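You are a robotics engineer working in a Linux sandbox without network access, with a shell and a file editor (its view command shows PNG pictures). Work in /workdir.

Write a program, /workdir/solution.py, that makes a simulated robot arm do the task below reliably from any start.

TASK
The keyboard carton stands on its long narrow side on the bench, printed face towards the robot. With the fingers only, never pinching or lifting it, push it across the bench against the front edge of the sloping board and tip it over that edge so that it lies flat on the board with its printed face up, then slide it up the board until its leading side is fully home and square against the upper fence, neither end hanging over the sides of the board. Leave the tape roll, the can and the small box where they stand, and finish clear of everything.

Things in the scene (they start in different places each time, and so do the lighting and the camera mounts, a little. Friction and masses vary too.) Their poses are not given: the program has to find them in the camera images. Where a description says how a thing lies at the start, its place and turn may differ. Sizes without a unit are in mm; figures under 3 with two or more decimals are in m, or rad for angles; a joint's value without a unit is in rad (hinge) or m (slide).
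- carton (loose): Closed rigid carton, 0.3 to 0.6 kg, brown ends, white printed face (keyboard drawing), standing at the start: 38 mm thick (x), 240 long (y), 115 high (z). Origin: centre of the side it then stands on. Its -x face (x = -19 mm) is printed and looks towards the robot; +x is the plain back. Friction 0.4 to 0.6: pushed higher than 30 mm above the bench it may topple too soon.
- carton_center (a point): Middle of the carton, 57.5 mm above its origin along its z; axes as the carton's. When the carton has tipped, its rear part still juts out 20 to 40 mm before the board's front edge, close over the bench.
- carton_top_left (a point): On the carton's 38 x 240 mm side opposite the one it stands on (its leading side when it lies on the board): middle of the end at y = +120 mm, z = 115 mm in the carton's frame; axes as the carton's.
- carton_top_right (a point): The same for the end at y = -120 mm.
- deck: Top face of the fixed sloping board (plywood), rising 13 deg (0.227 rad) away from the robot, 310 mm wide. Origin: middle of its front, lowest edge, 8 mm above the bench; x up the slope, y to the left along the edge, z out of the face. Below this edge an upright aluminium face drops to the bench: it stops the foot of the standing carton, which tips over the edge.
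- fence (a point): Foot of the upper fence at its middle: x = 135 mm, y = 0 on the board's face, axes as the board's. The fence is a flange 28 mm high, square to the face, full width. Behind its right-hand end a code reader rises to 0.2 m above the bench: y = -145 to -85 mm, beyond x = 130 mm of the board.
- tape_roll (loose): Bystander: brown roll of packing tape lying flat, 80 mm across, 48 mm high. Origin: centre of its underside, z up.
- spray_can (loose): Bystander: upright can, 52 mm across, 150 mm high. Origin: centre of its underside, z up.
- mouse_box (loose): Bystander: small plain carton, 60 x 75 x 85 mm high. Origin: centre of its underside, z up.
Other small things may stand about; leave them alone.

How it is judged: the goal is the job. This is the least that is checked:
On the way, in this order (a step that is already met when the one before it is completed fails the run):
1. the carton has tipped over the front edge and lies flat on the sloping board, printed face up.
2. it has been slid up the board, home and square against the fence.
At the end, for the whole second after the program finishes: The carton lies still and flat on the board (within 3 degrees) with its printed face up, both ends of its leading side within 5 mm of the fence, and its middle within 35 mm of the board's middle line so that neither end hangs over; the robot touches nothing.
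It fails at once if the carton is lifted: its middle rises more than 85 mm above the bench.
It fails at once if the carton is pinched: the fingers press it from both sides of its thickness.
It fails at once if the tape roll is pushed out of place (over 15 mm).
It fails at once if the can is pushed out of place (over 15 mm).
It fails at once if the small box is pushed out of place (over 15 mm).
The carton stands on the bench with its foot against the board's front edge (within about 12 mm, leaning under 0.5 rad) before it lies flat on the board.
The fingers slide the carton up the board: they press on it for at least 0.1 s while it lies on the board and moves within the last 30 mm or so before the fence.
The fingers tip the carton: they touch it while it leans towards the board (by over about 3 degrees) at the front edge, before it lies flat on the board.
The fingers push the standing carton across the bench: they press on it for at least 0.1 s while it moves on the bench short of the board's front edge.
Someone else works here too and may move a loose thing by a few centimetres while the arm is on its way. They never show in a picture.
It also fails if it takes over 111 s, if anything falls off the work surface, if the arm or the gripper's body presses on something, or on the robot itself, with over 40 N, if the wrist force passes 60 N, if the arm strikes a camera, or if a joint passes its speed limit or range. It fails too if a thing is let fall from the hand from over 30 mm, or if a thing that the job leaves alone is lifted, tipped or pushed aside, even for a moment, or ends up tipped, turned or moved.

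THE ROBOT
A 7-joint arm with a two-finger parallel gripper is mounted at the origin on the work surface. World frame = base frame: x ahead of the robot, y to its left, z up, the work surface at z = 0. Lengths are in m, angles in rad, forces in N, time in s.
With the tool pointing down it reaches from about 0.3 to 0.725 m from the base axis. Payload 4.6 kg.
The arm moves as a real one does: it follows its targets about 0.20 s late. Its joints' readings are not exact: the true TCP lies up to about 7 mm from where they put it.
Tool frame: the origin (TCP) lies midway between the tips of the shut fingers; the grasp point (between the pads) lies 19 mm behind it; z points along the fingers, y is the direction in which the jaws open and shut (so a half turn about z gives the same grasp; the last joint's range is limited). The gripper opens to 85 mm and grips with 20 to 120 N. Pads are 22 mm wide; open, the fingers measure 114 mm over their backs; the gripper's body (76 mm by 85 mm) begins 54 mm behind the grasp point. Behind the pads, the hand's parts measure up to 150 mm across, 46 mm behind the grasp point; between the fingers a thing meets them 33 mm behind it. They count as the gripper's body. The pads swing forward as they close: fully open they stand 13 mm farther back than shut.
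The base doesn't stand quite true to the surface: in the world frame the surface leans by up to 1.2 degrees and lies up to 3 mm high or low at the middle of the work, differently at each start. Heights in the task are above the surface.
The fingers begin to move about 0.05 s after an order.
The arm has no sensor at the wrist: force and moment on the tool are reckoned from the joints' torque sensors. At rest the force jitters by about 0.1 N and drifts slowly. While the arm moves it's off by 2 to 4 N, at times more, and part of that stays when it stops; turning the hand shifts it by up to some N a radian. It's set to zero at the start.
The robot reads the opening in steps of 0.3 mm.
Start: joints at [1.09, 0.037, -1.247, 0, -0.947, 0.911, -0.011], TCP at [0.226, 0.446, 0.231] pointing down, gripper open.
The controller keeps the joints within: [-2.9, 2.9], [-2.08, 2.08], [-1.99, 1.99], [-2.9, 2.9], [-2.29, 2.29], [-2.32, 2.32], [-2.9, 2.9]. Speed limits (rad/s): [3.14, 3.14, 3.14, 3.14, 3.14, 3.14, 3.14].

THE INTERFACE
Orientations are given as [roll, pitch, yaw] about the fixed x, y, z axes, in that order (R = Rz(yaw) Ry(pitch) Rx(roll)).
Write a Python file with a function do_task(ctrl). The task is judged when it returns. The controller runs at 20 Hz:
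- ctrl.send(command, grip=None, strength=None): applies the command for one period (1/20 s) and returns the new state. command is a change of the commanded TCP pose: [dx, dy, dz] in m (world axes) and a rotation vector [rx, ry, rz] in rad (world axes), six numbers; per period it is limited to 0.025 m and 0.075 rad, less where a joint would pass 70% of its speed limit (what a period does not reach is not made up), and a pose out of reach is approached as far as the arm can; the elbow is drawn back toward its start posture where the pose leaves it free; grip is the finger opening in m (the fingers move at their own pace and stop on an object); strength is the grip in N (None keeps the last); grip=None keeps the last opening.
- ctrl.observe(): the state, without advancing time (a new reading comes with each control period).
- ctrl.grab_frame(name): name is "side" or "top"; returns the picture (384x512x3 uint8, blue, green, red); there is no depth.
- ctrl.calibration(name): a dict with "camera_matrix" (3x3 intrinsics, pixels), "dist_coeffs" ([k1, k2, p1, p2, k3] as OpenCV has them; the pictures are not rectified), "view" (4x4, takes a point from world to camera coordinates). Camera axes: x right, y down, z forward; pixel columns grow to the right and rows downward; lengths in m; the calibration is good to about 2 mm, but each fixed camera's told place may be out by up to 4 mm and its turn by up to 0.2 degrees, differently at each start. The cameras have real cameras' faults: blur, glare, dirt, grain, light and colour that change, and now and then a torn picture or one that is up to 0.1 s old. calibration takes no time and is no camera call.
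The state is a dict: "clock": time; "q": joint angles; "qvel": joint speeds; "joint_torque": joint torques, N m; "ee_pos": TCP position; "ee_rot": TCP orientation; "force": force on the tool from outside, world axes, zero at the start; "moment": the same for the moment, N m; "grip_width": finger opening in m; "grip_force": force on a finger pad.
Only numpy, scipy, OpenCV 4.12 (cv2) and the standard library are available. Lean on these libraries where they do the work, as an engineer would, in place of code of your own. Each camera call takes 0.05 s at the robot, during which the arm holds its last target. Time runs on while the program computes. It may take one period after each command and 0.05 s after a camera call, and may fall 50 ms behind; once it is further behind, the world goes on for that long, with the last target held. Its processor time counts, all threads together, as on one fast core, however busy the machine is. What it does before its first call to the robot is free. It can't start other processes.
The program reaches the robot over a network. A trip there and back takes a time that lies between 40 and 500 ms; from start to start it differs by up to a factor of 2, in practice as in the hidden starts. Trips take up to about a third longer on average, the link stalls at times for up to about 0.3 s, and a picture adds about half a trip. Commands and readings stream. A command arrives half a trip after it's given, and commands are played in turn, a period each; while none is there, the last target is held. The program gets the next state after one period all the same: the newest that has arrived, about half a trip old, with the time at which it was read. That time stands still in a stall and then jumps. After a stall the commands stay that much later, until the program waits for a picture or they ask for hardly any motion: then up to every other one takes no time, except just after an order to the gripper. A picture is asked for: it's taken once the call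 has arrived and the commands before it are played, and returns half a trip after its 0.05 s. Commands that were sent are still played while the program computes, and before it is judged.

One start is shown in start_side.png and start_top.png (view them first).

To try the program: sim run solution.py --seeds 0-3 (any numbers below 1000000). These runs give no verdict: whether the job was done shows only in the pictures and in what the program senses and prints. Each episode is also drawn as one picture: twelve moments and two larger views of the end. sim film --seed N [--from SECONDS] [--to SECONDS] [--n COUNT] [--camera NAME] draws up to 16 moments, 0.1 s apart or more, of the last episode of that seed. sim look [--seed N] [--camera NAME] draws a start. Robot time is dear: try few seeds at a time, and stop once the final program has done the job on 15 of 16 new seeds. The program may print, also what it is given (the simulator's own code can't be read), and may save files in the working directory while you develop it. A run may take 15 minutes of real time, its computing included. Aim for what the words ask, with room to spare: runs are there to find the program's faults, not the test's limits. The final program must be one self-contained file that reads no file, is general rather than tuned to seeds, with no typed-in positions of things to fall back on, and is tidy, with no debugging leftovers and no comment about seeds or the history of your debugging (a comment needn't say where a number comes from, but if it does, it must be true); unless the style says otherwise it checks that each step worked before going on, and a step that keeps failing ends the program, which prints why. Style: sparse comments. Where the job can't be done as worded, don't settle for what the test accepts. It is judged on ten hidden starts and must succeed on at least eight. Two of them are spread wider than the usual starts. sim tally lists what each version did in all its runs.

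View /workdir/start_side.png

View /workdir/start_top.png

```bash
cd /workdir; ls -la; sim --help; sim run --help; sim look --help; sim film --help; nproc; python3 -V
```

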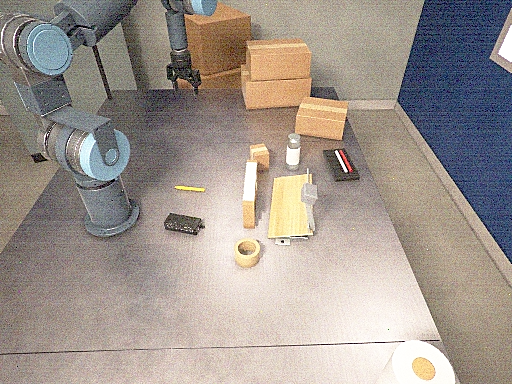

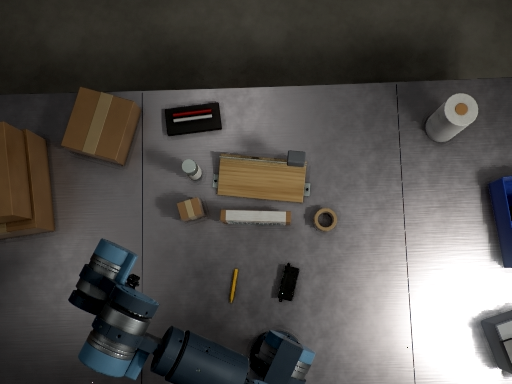

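```text
total 680
drwxr-xr-x  3 agent agent   4096 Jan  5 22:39 .
drwxr-xr-x 23 root  root    4096 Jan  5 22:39 ..
drwxr-xr-x  2 agent agent   4096 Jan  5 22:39 pics
-rw-r--r--  1 agent agent 474606 Jan  1  1970 start_side.png
-rw-r--r--  1 agent agent 208704 Jan  1  1970 start_top.png
usage: sim [-h] {run,look,film,tally} ...

positional arguments:
  {run,look,film,tally}

options:
  -h, --help            show this help message and exit
usage: sim run [-h] [--seeds SEEDS] [--film] program

positional arguments:
  program

options:
  -h, --help     show this help message and exit
  --seeds SEEDS
  --film
usage: sim look [-h] [--seed SEED] [--camera CAMERA]

options:
  -h, --help       show this help message and exit
  --seed SEED
  --camera CAMERA
usage: sim film [-h] [--seed SEED] [--from START] [--to STOP] [--n N]
                [--camera CAMERA]

options:
  -h, --help       show this help message and exit
  --seed SEED
  --from START
  --to STOP
  --n N
  --camera CAMERA
4
Python 3.13.15
```

```bash
cd /workdir; mkdir -p data; cat > grab.py <<'E'
import numpy as np, cv2, pickle, time
def do_task(ctrl):
    d={'cal':{n:ctrl.calibration(n) for n in('top','side')},'s':ctrl.observe()}
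    for n in('top','side'):
        d[n]=[ctrl.grab_frame(n) for _ in range(5)]
    print(ctrl.observe()); 
    k=int(abs(np.array(d['cal']['top']['view'])[0,3])*1e7)%100000
    print('key',k); print(d['cal'])
    pickle.dump(d,open(f'data/g{k}.pkl','wb'))
E
time sim run grab.py --seeds 0-7; ls data pics
```

```text
seed 0: ran (7.42 s)
  peaks (forces smoothed over 0.04 s; joint_speed as a share of its limit): {'wrist_N': 0.04, 'joint_speed': 0.0}
  printed:
    {'clock': 5.925, 'q': array([ 1.08969806e+00,  3.70041554e-02, -1.24721113e+00,  6.24871176e-05,
           -9.47035538e-01,  9.10701908e-01, -1.13011639e-02]), 'qvel': array([ 0.00049826, -0.00028125,  0.00021816,  0.00191173, -0.00050839,
           -0.00058043, -0.00069965]), 'joint_torque': array([-1.04431937e-01, -5.62046423e+01,  4.84955104e+01, -3.23135884e+00,
            7.50170027e+00, -1.65406144e-01,  2.19069148e-02]), 'ee_pos': array([0.22628188, 0.44573472, 0.23112201]), 'ee_rot': array([-3.14152866e+00,  3.59381398e-04,  1.10098301e+00]), 'force': array([ 0.07558147, -0.48478365, -0.23043086]), 'moment': array([-0.09837625, -0.02292812,  0.01876293]), 'grip_force': 0.0, 'grip_width': 0.085488}
    key 40140
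    {'top': {'camera_matrix': array([[529.76,   0.  , 269.66],
           [  0.  , 529.76, 205.58],
           [  0.  ,   0.  ,   1.  ]]), 'dist_coeffs': array([0.0486, 0.    , 0.    , 0.    , 0.    ]), 'view': array([[-0.0059043 , -0.99992774, -0.0104716 , -0.01401405],
           [-0.98966925,  0.00734317, -0.14318119,  0.54193051],
           [ 0.14324774,  0.00951803, -0.98964109,  1.82794558],
           [ 0.        ,  0.        ,  0.        ,  1.        ]])}, 'side': {'camera_matrix': array([[345.12      ,   0.        , 263.21733333],
           [  0.        , 344.74666667, 191.98      ],
           [  0.        ,   0.        ,   1.        ]]), 'dist_coeffs': array([-5.457e-02,  6.415e-02,  2.800e-04, -1.000e-05, -2.073e-02]), 'view': array([[ 0.99891558, -0.04608045,  0.0066529 , -0.53744735],
           [-0.02503406, -0.65207845, -0.75773807,  0.074799  ],
           [ 0.03925512,  0.75674982, -0.65252491,  1.191879  ],
           [ 0.        ,  0.        ,  0.        ,  1.        ]])}}
seed 1: ran (6.69 s)
  peaks (forces smoothed over 0.04 s; joint_speed as a share of its limit): {'wrist_N': 0.03, 'joint_speed': 0.0}
  printed:
    {'clock': 5.225, 'q': array([ 1.08970258e+00,  3.70089876e-02, -1.24721891e+00,  5.80679488e-05,
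           -9.47185069e-01,  9.10699349e-01, -1.12982028e-02]), 'qvel': array([-1.81107822e-04,  1.55393073e-04,  2.40172397e-04, -7.81489371e-06,
            5.00745392e-04, -1.09744214e-03, -6.81972653e-04]), 'joint_torque': array([-1.21316691e+00, -5.48643349e+01,  4.81350163e+01, -3.69062361e+00,
            5.40352691e+00, -1.70383393e-03,  7.24612977e-02]), 'ee_pos': array([0.22624939, 0.44567291, 0.2310994 ]), 'ee_rot': array([-3.14153110e+00,  5.19005034e-04,  1.10098333e+00]), 'force': array([-0.55633616,  0.44362605, -0.03502554]), 'moment': array([0.00419392, 0.02519292, 0.06064362]), 'grip_force': 0.0, 'grip_width': 0.085488}
    key 58263
    {'top': {'camera_matrix': array([[529.76,   0.  , 269.66],
           [  0.  , 529.76, 205.58],
           [  0.  ,   0.  ,   1.  ]]), 'dist_coeffs': array([0.0486, 0.    , 0.    , 0.    , 0.    ]), 'view': array([[-2.04242133e-02, -9.99790397e-01, -1.41909784e-03,
             5.82634329e-03],
           [-9.91136546e-01,  2.04337467e-02, -1.31266176e-01,
             5.37832622e-01],
           [ 1.31267659e-01, -1.27448864e-03, -9.91346144e-01,
             1.85672670e+00],
           [ 0.00000000e+00,  0.00000000e+00,  0.00000000e+00,
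             1.00000000e+00]])}, 'side': {'camera_matrix': array([[345.12      ,   0.        , 263.21733333],
           [  0.        , 344.74666667, 191.98      ],
           [  0.        ,   0.        ,   1.        ]]), 'dist_coeffs': array([-5.457e-02,  6.415e-02,  2.800e-04, -1.000e-05, -2.073e-02]), 'view': array([[ 0.99696831, -0.06840052, -0.03708844, -0.52992068],
           [-0.07338611, -0.66819554, -0.74035748,  0.10506579],
           [ 0.02585851,  0.74083472, -0.67118943,  1.19689464],
           [ 0.        ,  0.        ,  0.        ,  1.        ]])}}
seed 2: ran (7.77 s)
  peaks (forces smoothed over 0.04 s; joint_speed as a share of its limit): {'wrist_N': 0.04, 'joint_speed': 0.0}
  printed:
    {'clock': 6.2667, 'q': array([ 1.08970168e+00,  3.70090834e-02, -1.24690126e+00,  5.26097317e-05,
           -9.47037366e-01,  9.10695117e-01, -1.12975862e-02]), 'qvel': array([ 4.70356258e-04, -5.32282899e-04,  3.06582713e-04,  7.65004265e-05,
            6.28141389e-04, -4.96818017e-04,  1.24824104e-04]), 'joint_torque': array([ 2.94370700e-01, -5.60483243e+01,  5.24651520e+01, -3.13962112e+00,
            7.19568337e+00,  1.82790038e-02,  6.23195008e-03]), 'ee_pos': array([0.22633389, 0.44582833, 0.23127114]), 'ee_rot': array([-3.14154163e+00,  4.96018337e-05,  1.10098026e+00]), 'force': array([ 0.58400346, -0.56049026,  0.55391598]), 'moment': array([-0.0042143 , -0.01391712, -0.01420575]), 'grip_force': 0.0, 'grip_width': 0.085488}
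    key 59253
    {'top': {'camera_matrix': array([[529.76,   0.  , 269.66],
           [  0.  , 529.76, 205.58],
           [  0.  ,   0.  ,   1.  ]]), 'dist_coeffs': array([0.0486, 0.    , 0.    , 0.    , 0.    ]), 'view': array([[ 0.01235266, -0.99991327,  0.00456729, -0.02592533],
           [-0.98871377, -0.01289608, -0.14926075,  0.54263775],
           [ 0.1493067 , -0.00267198, -0.98878732,  1.85003087],
           [ 0.        ,  0.        ,  0.        ,  1.        ]])}, 'side': {'camera_matrix': array([[345.12      ,   0.        , 263.21733333],
           [  0.        , 344.74666667, 191.98      ],
           [  0.        ,   0.        ,   1.        ]]), 'dist_coeffs': array([-5.457e-02,  6.415e-02,  2.800e-04, -1.000e-05, -2.073e-02]), 'view': array([[ 0.99787137, -0.06420514,  0.01142047, -0.54860986],
           [-0.0352136 , -0.67790202, -0.73430842,  0.06981897],
           [ 0.05488833,  0.7323432 , -0.67871991,  1.19629905],
           [ 0.        ,  0.        ,  0.        ,  1.        ]])}}
seed 3: ran (6.53 s)
  peaks (forces smoothed over 0.04 s; joint_speed as a share of its limit): {'wrist_N': 0.04, 'joint_speed': 0.0}
  printed:
    {'clock': 5.0667, 'q': array([ 1.08969889e+00,  3.69923897e-02, -1.24689775e+00,  6.38684893e-05,
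           -9.47193968e-01,  9.10697975e-01, -1.13053842e-02]), 'qvel': array([ 6.39970692e-04,  2.88797566e-04,  6.29335250e-04, -3.87681687e-05,
            4.29320626e-04, -5.83030380e-04, -3.31005784e-04]), 'joint_torque': array([ 5.54563650e-01, -5.63869507e+01,  5.28120160e+01, -2.48068592e+00,
            5.47995672e+00, -1.12340829e-01,  1.46030897e-02]), 'ee_pos': array([0.22629822, 0.44576831, 0.23126391]), 'ee_rot': array([-3.14152926e+00,  1.88722634e-04,  1.10098846e+00]), 'force': array([-0.65692155, -0.24311736, -0.04412465]), 'moment': array([-0.01729216,  0.04388743,  0.01640859]), 'grip_force': 0.0, 'grip_width': 0.085488}
    key 37744
    {'top': {'camera_matrix': array([[529.76,   0.  , 269.66],
           [  0.  , 529.76, 205.58],
           [  0.  ,   0.  ,   1.  ]]), 'dist_coeffs': array([0.0486, 0.    , 0.    , 0.    , 0.    ]), 'view': array([[ 0.02329031, -0.99969131, -0.00865151, -0.00377442],
           [-0.9888928 , -0.02176633, -0.14702806,  0.52059734],
           [ 0.14679437,  0.01197975, -0.98909448,  1.84695954],
           [ 0.        ,  0.        ,  0.        ,  1.        ]])}, 'side': {'camera_matrix': array([[345.12      ,   0.        , 263.21733333],
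           [  0.        , 344.74666667, 191.98      ],
           [  0.        ,   0.        ,   1.        ]]), 'dist_coeffs': array([-5.457e-02,  6.415e-02,  2.800e-04, -1.000e-05, -2.073e-02]), 'view': array([[ 0.99813263, -0.0548776 ,  0.02682708, -0.52287761],
           [-0.01628792, -0.66239164, -0.74898065,  0.06971396],
           [ 0.05887229,  0.74714508, -0.66204855,  1.16302358],
           [ 0.        ,  0.        ,  0.        ,  1.        ]])}}
seed 4: ran (6.92 s)
  peaks (forces smoothed over 0.04 s; joint_speed as a share of its limit): {'wrist_N': 0.05, 'joint_speed': 0.0}
  printed:
    {'clock': 5.45, 'q': array([ 1.08970392e+00,  3.70075836e-02, -1.24720577e+00,  5.60115513e-05,
           -9.47036291e-01,  9.10698890e-01, -1.12980087e-02]), 'qvel': array([-0.00051882,  0.00088513, -0.00035693, -0.00050629, -0.00060509,
            0.00065228, -0.00011705]), 'joint_torque': array([-4.76520306e-01, -5.45957282e+01,  4.78675266e+01, -3.33625327e+00,
            7.28195381e+00, -4.38541310e-02,  2.42124804e-02]), 'ee_pos': array([0.22628304, 0.44573675, 0.23112289]), 'ee_rot': array([-3.14153492e+00,  3.55255755e-04,  1.10098388e+00]), 'force': array([0.15942525, 0.148701  , 0.38364424]), 'moment': array([-0.02014021, -0.03564454,  0.01138349]), 'grip_force': 0.0, 'grip_width': 0.085488}
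    key 19798
    {'top': {'camera_matrix': array([[529.76,   0.  , 269.66],
           [  0.  , 529.76, 205.58],
           [  0.  ,   0.  ,   1.  ]]), 'dist_coeffs': array([0.0486, 0.    , 0.    , 0.    , 0.    ]), 'view': array([[ 0.01440909, -0.99987565, -0.00640755, -0.00197987],
           [-0.99010047, -0.01337283, -0.13972193,  0.54708865],
           [ 0.13961887,  0.00835739, -0.99017005,  1.85698837],
           [ 0.        ,  0.        ,  0.        ,  1.        ]])}, 'side': {'camera_matrix': array([[345.12      ,   0.        , 263.21733333],
           [  0.        , 344.74666667, 191.98      ],
           [  0.        ,   0.        ,   1.        ]]), 'dist_coeffs': array([-5.457e-02,  6.415e-02,  2.800e-04, -1.000e-05, -2.073e-02]), 'view': array([[ 0.99993165, -0.00227528, -0.01146792, -0.50839133],
           [-0.01002506, -0.6715586 , -0.74088363,  0.06794143],
           [-0.00601566,  0.74094796, -0.67153551,  1.24521271],
           [ 0.        ,  0.        ,  0.        ,  1.        ]])}}
seed 5: ran (6.01 s)
  peaks (forces smoothed over 0.04 s; joint_speed as a share of its limit): {'wrist_N': 0.04, 'joint_speed': 0.0}
  printed:
    {'clock': 4.5667, 'q': array([ 1.08968883e+00,  3.70077195e-02, -1.24720998e+00,  6.58112433e-05,
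           -9.47191802e-01,  9.10684791e-01, -1.13052010e-02]), 'qvel': array([ 4.96378488e-04,  6.72985063e-04,  6.43165393e-04,  6.56282052e-04,
           -5.83558888e-04, -1.03912768e-03, -4.42562397e-05]), 'joint_torque': array([ -0.42404255, -56.64462141,  48.6916044 ,  -2.55691972,
             5.68023483,  -0.31335664,   0.12952055]), 'ee_pos': array([0.22625484, 0.4456763 , 0.23110361]), 'ee_rot': array([-3.14152388e+00,  5.00891964e-04,  1.10097877e+00]), 'force': array([-0.3114102 , -0.5806953 , -0.21849587]), 'moment': array([-0.17526364,  0.05850363,  0.10262771]), 'grip_force': 0.0, 'grip_width': 0.085488}
    key 73017
    {'top': {'camera_matrix': array([[529.76,   0.  , 269.66],
           [  0.  , 529.76, 205.58],
           [  0.  ,   0.  ,   1.  ]]), 'dist_coeffs': array([0.0486, 0.    , 0.    , 0.    , 0.    ]), 'view': array([[-0.01470875, -0.99986326, -0.00755673, -0.00730176],
           [-0.99013252,  0.01561811, -0.13926118,  0.53109886],
           [ 0.13936016,  0.0054338 , -0.99022685,  1.84050014],
           [ 0.        ,  0.        ,  0.        ,  1.        ]])}, 'side': {'camera_matrix': array([[345.12      ,   0.        , 263.21733333],
           [  0.        , 344.74666667, 191.98      ],
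           [  0.        ,   0.        ,   1.        ]]), 'dist_coeffs': array([-5.457e-02,  6.415e-02,  2.800e-04, -1.000e-05, -2.073e-02]), 'view': array([[ 0.99691784, -0.07556927, -0.02107385, -0.52103584],
           [-0.0650029 , -0.64525066, -0.76120051,  0.11411733],
           [ 0.04392545,  0.76022423, -0.64817411,  1.19043832],
           [ 0.        ,  0.        ,  0.        ,  1.        ]])}}
seed 6: ran (5.92 s)
  peaks (forces smoothed over 0.04 s; joint_speed as a share of its limit): {'wrist_N': 0.04, 'joint_speed': 0.0}
  printed:
    {'clock': 4.475, 'q': array([ 1.08970728e+00,  3.69980117e-02, -1.24720945e+00,  5.60159017e-05,
           -9.47189179e-01,  9.10692688e-01, -1.12930756e-02]), 'qvel': array([ 5.16816531e-05, -8.06389091e-04,  3.19754513e-04,  1.23423110e-04,
            9.81820409e-04, -1.74721728e-04,  1.49835971e-04]), 'joint_torque': array([-6.78087198e-01, -5.51687895e+01,  4.81573717e+01, -3.38644891e+00,
            5.36377635e+00, -2.78426541e-02,  4.45183957e-02]), 'ee_pos': array([0.22625023, 0.44567753, 0.23110907]), 'ee_rot': array([-3.14153333e+00,  4.96042215e-04,  1.10098232e+00]), 'force': array([ 0.24766373,  0.0091266 , -0.01934194]), 'moment': array([ 0.00498638, -0.0369891 ,  0.03854732]), 'grip_force': 0.0, 'grip_width': 0.085488}
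    key 40653
    {'top': {'camera_matrix': array([[529.76,   0.  , 269.66],
           [  0.  , 529.76, 205.58],
           [  0.  ,   0.  ,   1.  ]]), 'dist_coeffs': array([0.0486, 0.    , 0.    , 0.    , 0.    ]), 'view': array([[ 0.0096326 , -0.99995001, -0.00268209, -0.02406538],
           [-0.99287545, -0.00924581, -0.11879756,  0.54699979],
           [ 0.11876682,  0.00380731, -0.99291487,  1.85178686],
           [ 0.        ,  0.        ,  0.        ,  1.        ]])}, 'side': {'camera_matrix': array([[345.12      ,   0.        , 263.21733333],
           [  0.        , 344.74666667, 191.98      ],
           [  0.        ,   0.        ,   1.        ]]), 'dist_coeffs': array([-5.457e-02,  6.415e-02,  2.800e-04, -1.000e-05, -2.073e-02]), 'view': array([[ 0.99986613, -0.01361547,  0.00907387, -0.5244589 ],
           [-0.00206603, -0.65518978, -0.7554615 ,  0.0773269 ],
           [ 0.01623107,  0.75534163, -0.6551302 ,  1.21123649],
           [ 0.        ,  0.        ,  0.        ,  1.        ]])}}
seed 7: ran (6.3 s)
  peaks (forces smoothed over 0.04 s; joint_speed as a share of its limit): {'wrist_N': 0.07, 'joint_speed': 0.0}
  printed:
    {'clock': 4.85, 'q': array([ 1.08969273e+00,  3.69893432e-02, -1.24721814e+00,  6.07570369e-05,
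           -9.47183468e-01,  9.10698739e-01, -1.12947034e-02]), 'qvel': array([-0.00100135,  0.00067847,  0.00061148, -0.0004364 ,  0.0006014 ,
           -0.00055277,  0.00065387]), 'joint_torque': array([-3.99182106e-02, -5.66498841e+01,  4.81436925e+01, -3.48023216e+00,
            5.05002281e+00,  2.21769195e-01, -1.44936806e-02]), 'ee_pos': array([0.22625381, 0.44567346, 0.23110975]), 'ee_rot': array([-3.14152878e+00,  4.96348047e-04,  1.10097074e+00]), 'force': array([-0.08945984,  0.73827019, -0.08708655]), 'moment': array([ 0.08107211,  0.01568358, -0.00081853]), 'grip_force': 0.0, 'grip_width': 0.085488}
    key 76158
    {'top': {'camera_matrix': array([[529.76,   0.  , 269.66],
           [  0.  , 529.76, 205.58],
           [  0.  ,   0.  ,   1.  ]]), 'dist_coeffs': array([0.0486, 0.    , 0.    , 0.    , 0.    ]), 'view': array([[ 0.02788928, -0.99935867, -0.02245977, -0.00761589],
           [-0.9865486 , -0.02389744, -0.16171197,  0.54076535],
           [ 0.16107153,  0.02666769, -0.98658238,  1.82510555],
           [ 0.        ,  0.        ,  0.        ,  1.        ]])}, 'side': {'camera_matrix': array([[345.12      ,   0.        , 263.21733333],
           [  0.        , 344.74666667, 191.98      ],
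           [  0.        ,   0.        ,   1.        ]]), 'dist_coeffs': array([-5.457e-02,  6.415e-02,  2.800e-04, -1.000e-05, -2.073e-02]), 'view': array([[ 0.99760003, -0.0676743 , -0.01464141, -0.5128862 ],
           [-0.05536616, -0.65268828, -0.75560082,  0.08910452],
           [ 0.04157848,  0.75459804, -0.65486871,  1.20685209],
           [ 0.        ,  0.        ,  0.        ,  1.        ]])}}
8 run
data:
g19798.pkl
g37744.pkl
g40140.pkl
g40653.pkl
g58263.pkl
g59253.pkl
g73017.pkl
g76158.pkl

pics:

real	0m14.282s
user	0m0.023s
sys	0m0.004s
```

```bash
cd /workdir; i=0; for k in 40140 58263 59253 37744 19798 73017 40653 76158; do mv data/g$k.pkl data/s$i.pkl; i=$((i+1)); done
cat > mont.py <<'E'
import pickle,numpy as np,cv2
for n,(x0,y0,w,h) in {'top':(160,120,200,150),'side':(190,130,180,150)}.items():
    T=[]
    for i in range(8):
        d=pickle.load(open(f'data/s{i}.pkl','rb'))
        m=np.median(d[n],0).astype(np.uint8)
        T.append(cv2.resize(m[y0:y0+h,x0:x0+w],None,fx=3,fy=3,interpolation=cv2.INTER_CUBIC))
    T.append(T[0]*0)
    cv2.imwrite(f'm_{n}.png',np.vstack([np.hstack(T[j:j+3]) for j in(0,3,6)]))
E
python3 mont.py; sim look --seed 0; sim look --seed 0 --camera x
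```

View /workdir/m_top.png

View /workdir/m_side.png

```text
picture: /workdir/pics/look_1.png
refused: cameras: side, top
```

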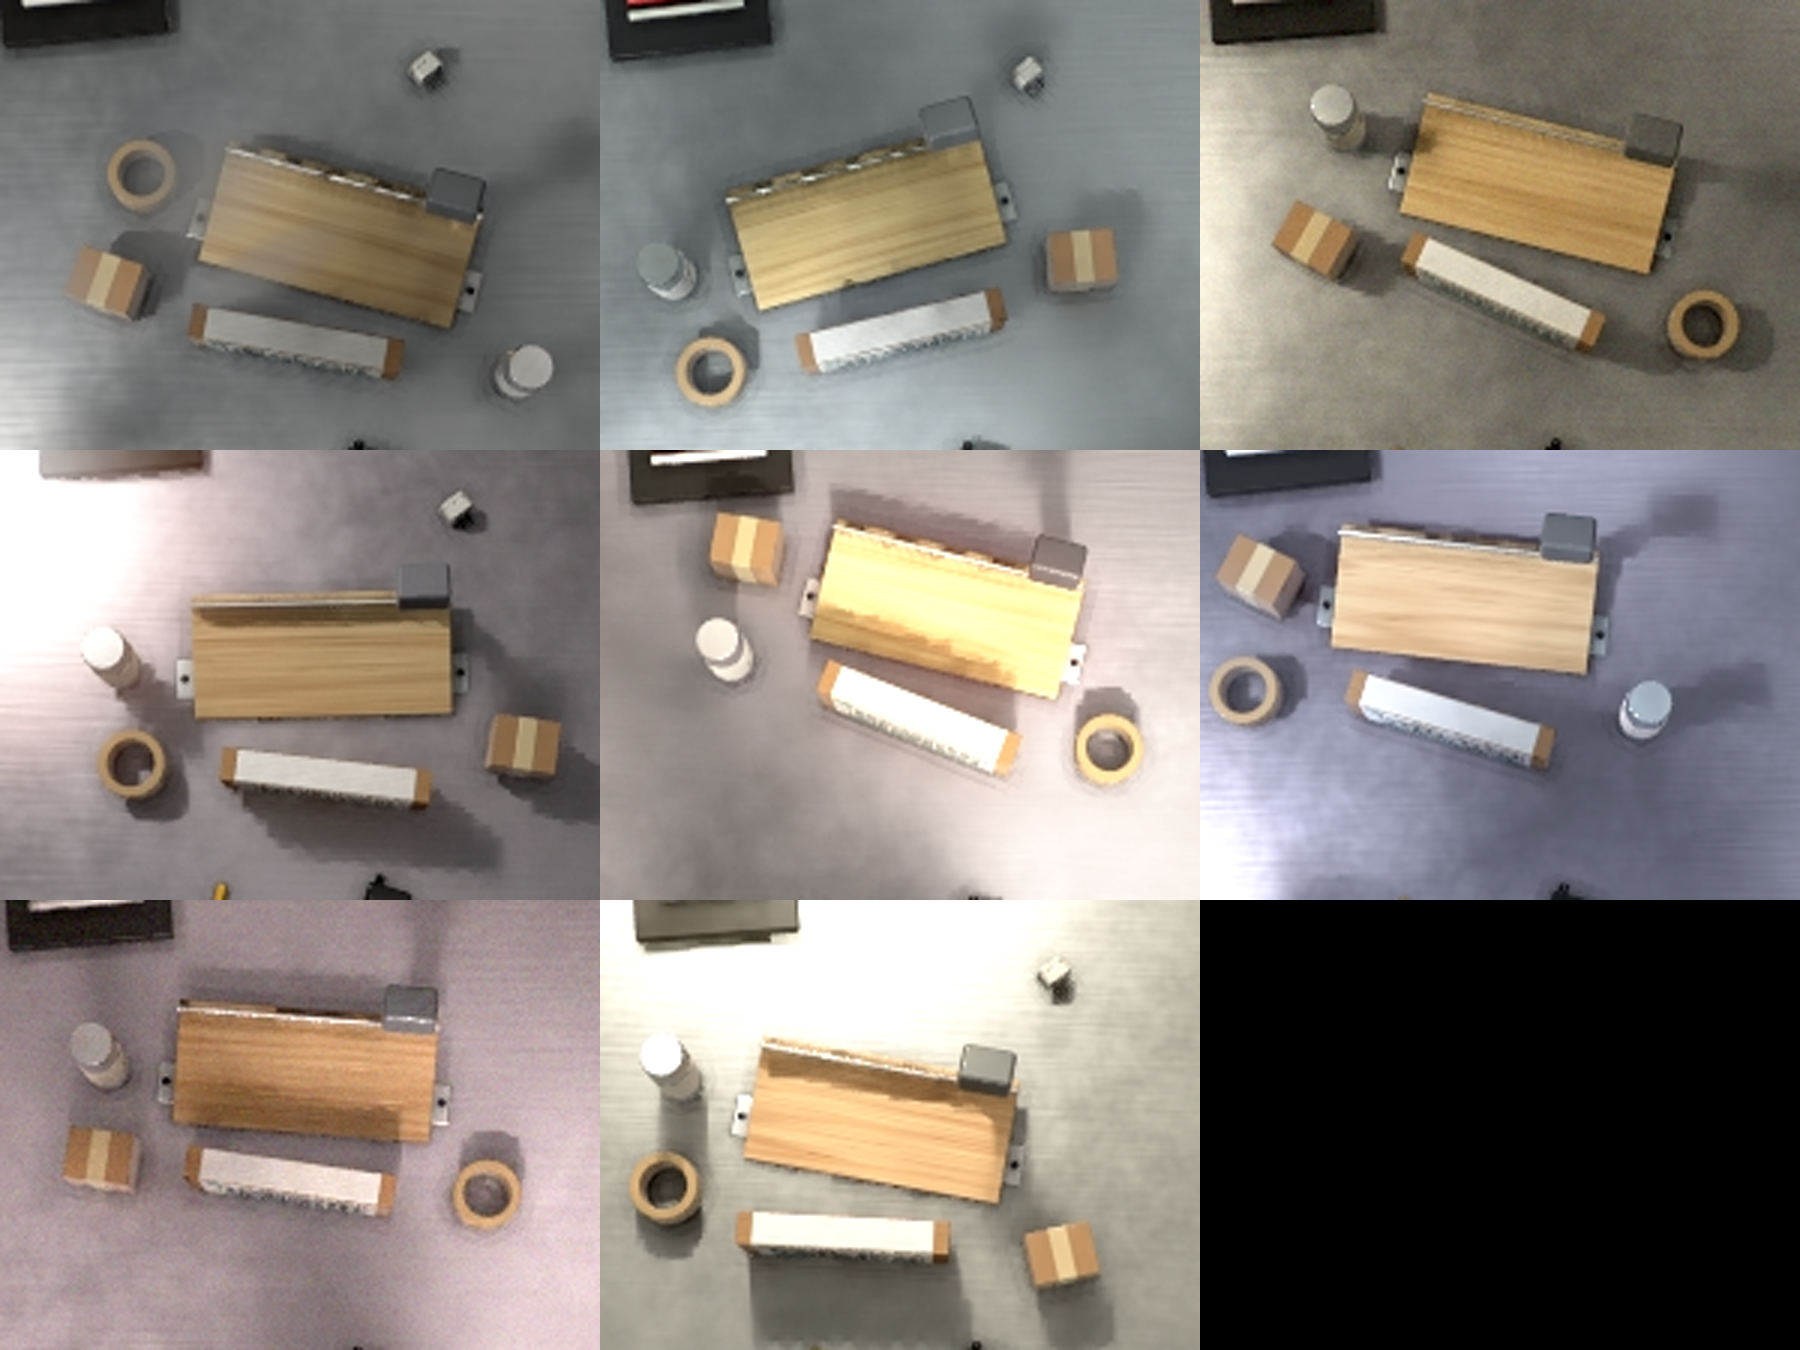

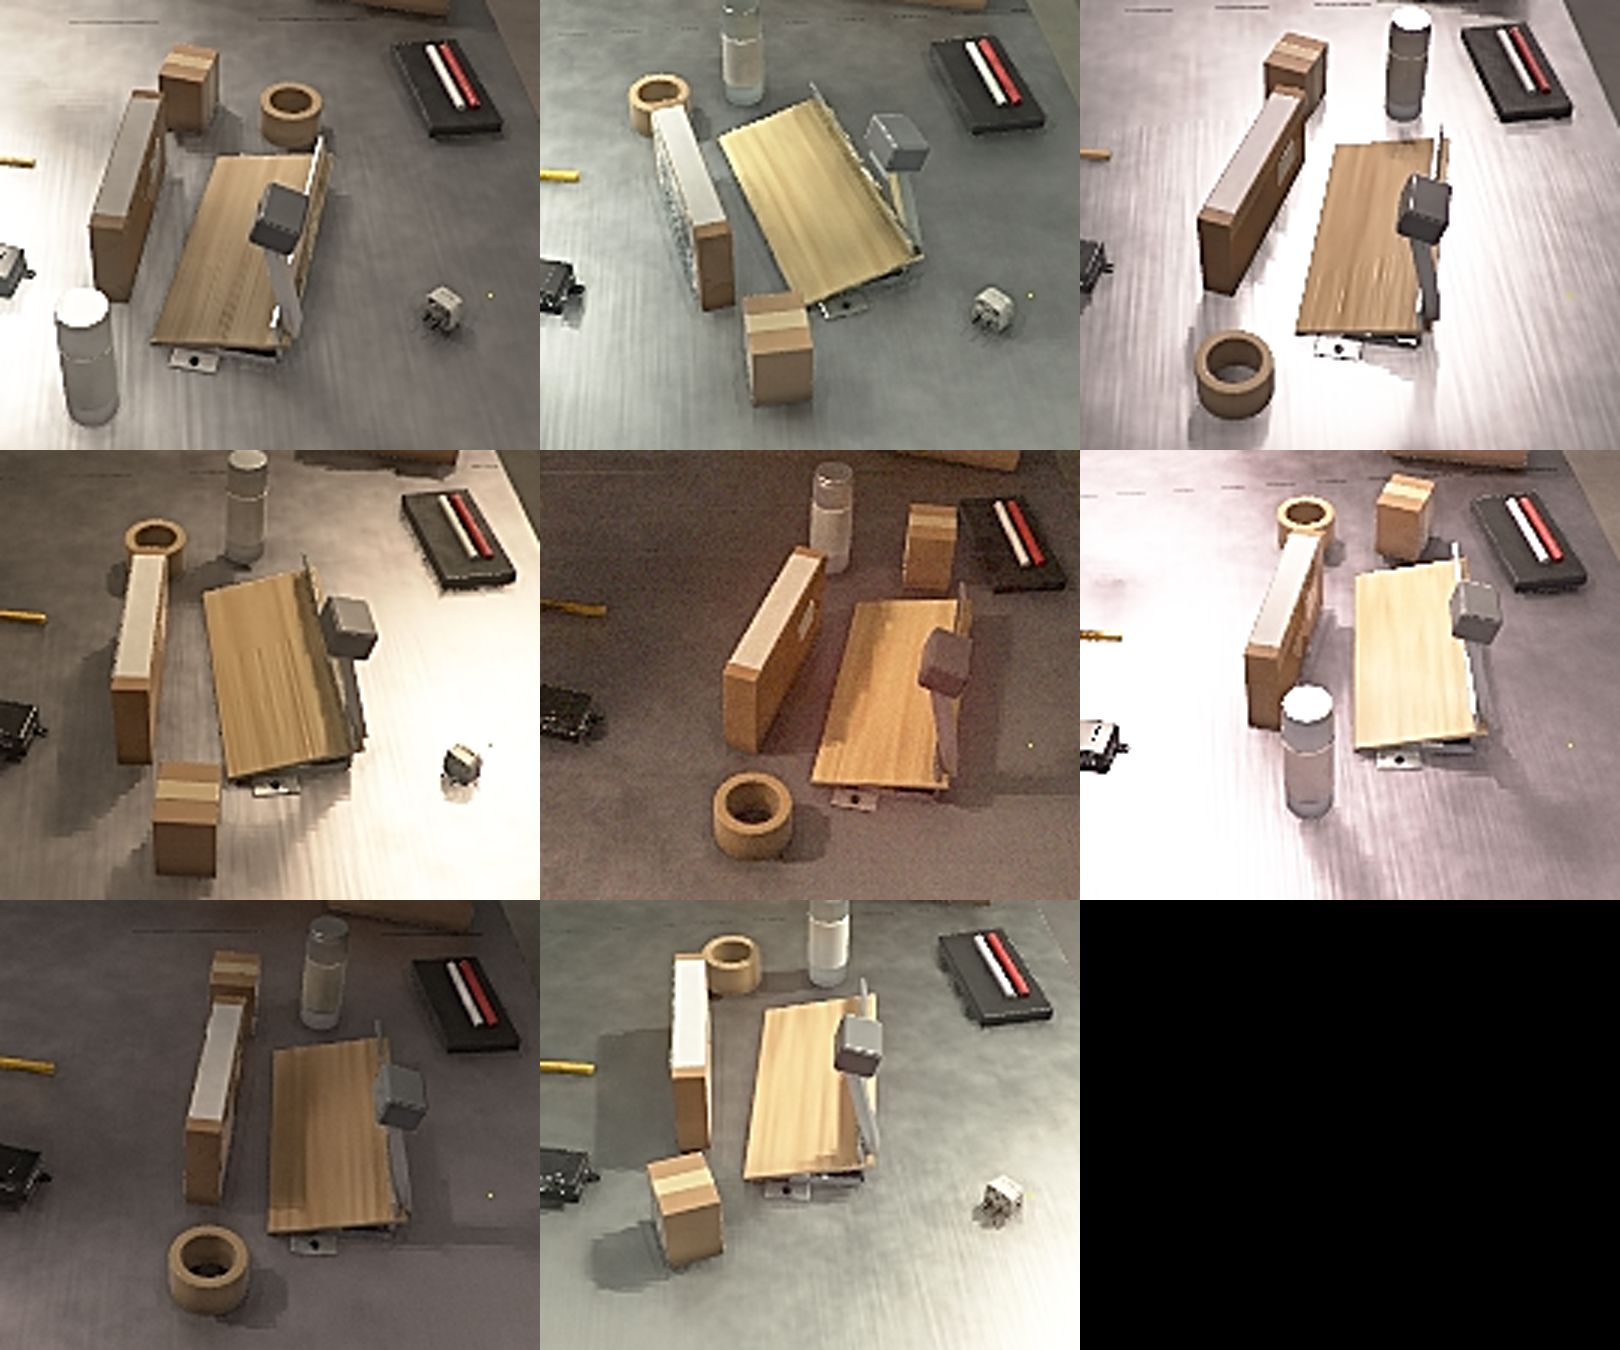

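```bash
cd /workdir; cat > kin.py <<'E'
import numpy as np, cv2, pickle
from scipy.spatial.transform import Rotation as Ro
def do_task(ctrl):
    s=ctrl.observe(); p=np.array(s['ee_pos']); R=Ro.from_euler('xyz',s['ee_rot']); log=[]; ims=[]
    def go(t,yaw,tilt,n,pic=True):
        nonlocal p,R
        Rt=Ro.from_euler('xyz',[np.pi,-np.radians(tilt),np.radians(yaw)])
        d=np.r_[(np.array(t)-p),(Rt*R.inv()).as_rotvec()]/n
        for i in range(n): log.append(ctrl.send(d))
        for i in range(16): log.append(ctrl.send(np.zeros(6)))
        p=np.array(t);R=Rt;s=log[-1]
        print(t,yaw,tilt,'|',s['clock'],s['ee_pos'].round(4),np.degrees(s['ee_rot']).round(1),s['q'].round(2),s['force'].round(1))
        if pic: ims.append((ctrl.grab_frame('top'),ctrl.grab_frame('side')))
    go([.40,.3,.30],30,10,30,False)
    go([.42,0,.25],0,35,40)
    go([.38,0,.06],0,35,40)
    go([.38,0,.06],25,35,20,False)
    go([.38,0,.06],-25,35,30,False)
    go([.38,0,.06],0,45,20)
    go([.33,0,.06],0,35,30)
    pickle.dump(log,open('data/kin.pkl','wb'))
    cv2.imwrite('k.png',np.vstack([np.hstack([i[k] for i in ims]) for k in(0,1)]))
E
sim run kin.py --seeds 2
```

View /workdir/k.png

```text
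seed 2: ran (22.7 s)
  peaks (forces smoothed over 0.04 s; joint_speed as a share of its limit): {'wrist_N': 0.86, 'joint_speed': 0.69}
  printed:
    [0.4, 0.3, 0.3] 30 10 | 2.1 [0.3993 0.3004 0.2996] [180.   -9.9  30.1] [ 0.66 -0.15 -1.29 -0.02 -0.98  0.85  0.12] [-0.8 -1.2 -0.9]
    [0.42, 0, 0.25] 0 35 | 4.9083 [4.204e-01 4.000e-04 2.509e-01] [ 1.799e+02 -3.500e+01  1.000e-01] [-0.04 -0.93 -1.98  0.02 -1.41  0.08 -0.03] [ 0.2 -0.7 -0.1]
    [0.38, 0, 0.06] 0 35 | 9.0167 [0.418  0.0005 0.0854] [180.  -32.5  -0. ] [-0.03 -0.19 -1.99  0.03 -2.29 -1.51 -0.05] [ 0.1 -1.4  0.5]
    [0.38, 0, 0.06] 25 35 | 12.15 [4.188e-01 2.000e-04 8.510e-02] [179.9 -32.4  24.9] [-0.58 -0.07 -1.93  0.56 -2.29 -1.26 -1.25] [ 0.3 -0.7 -0.4]
    [0.38, 0, 0.06] -25 35 | 14.4583 [ 4.174e-01 -1.000e-04  8.480e-02] [179.9 -32.3 -24.2] [ 0.52 -0.05 -1.94 -0.55 -2.29 -1.31  1.19] [-1.3 -1.1 -0.6]
    [0.38, 0, 0.06] 0 45 | 16.25 [0.4563 0.0024 0.1044] [ 1.797e+02 -3.930e+01  1.000e-01] [-0.01 -0.16 -1.99  0.   -2.29 -1.66 -0.01] [ 0.1 -1.7 -0.7]
    [0.33, 0, 0.06] 0 35 | 19.8667 [0.4069 0.0024 0.1047] [179.8 -29.5   0.2] [-0.01 -0.23 -1.92  0.   -2.29 -1.35 -0.01] [-0.2 -1.4 -0.9]
seed 2 drawn, picture: /workdir/pics/film_9_2.png
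1 run
```

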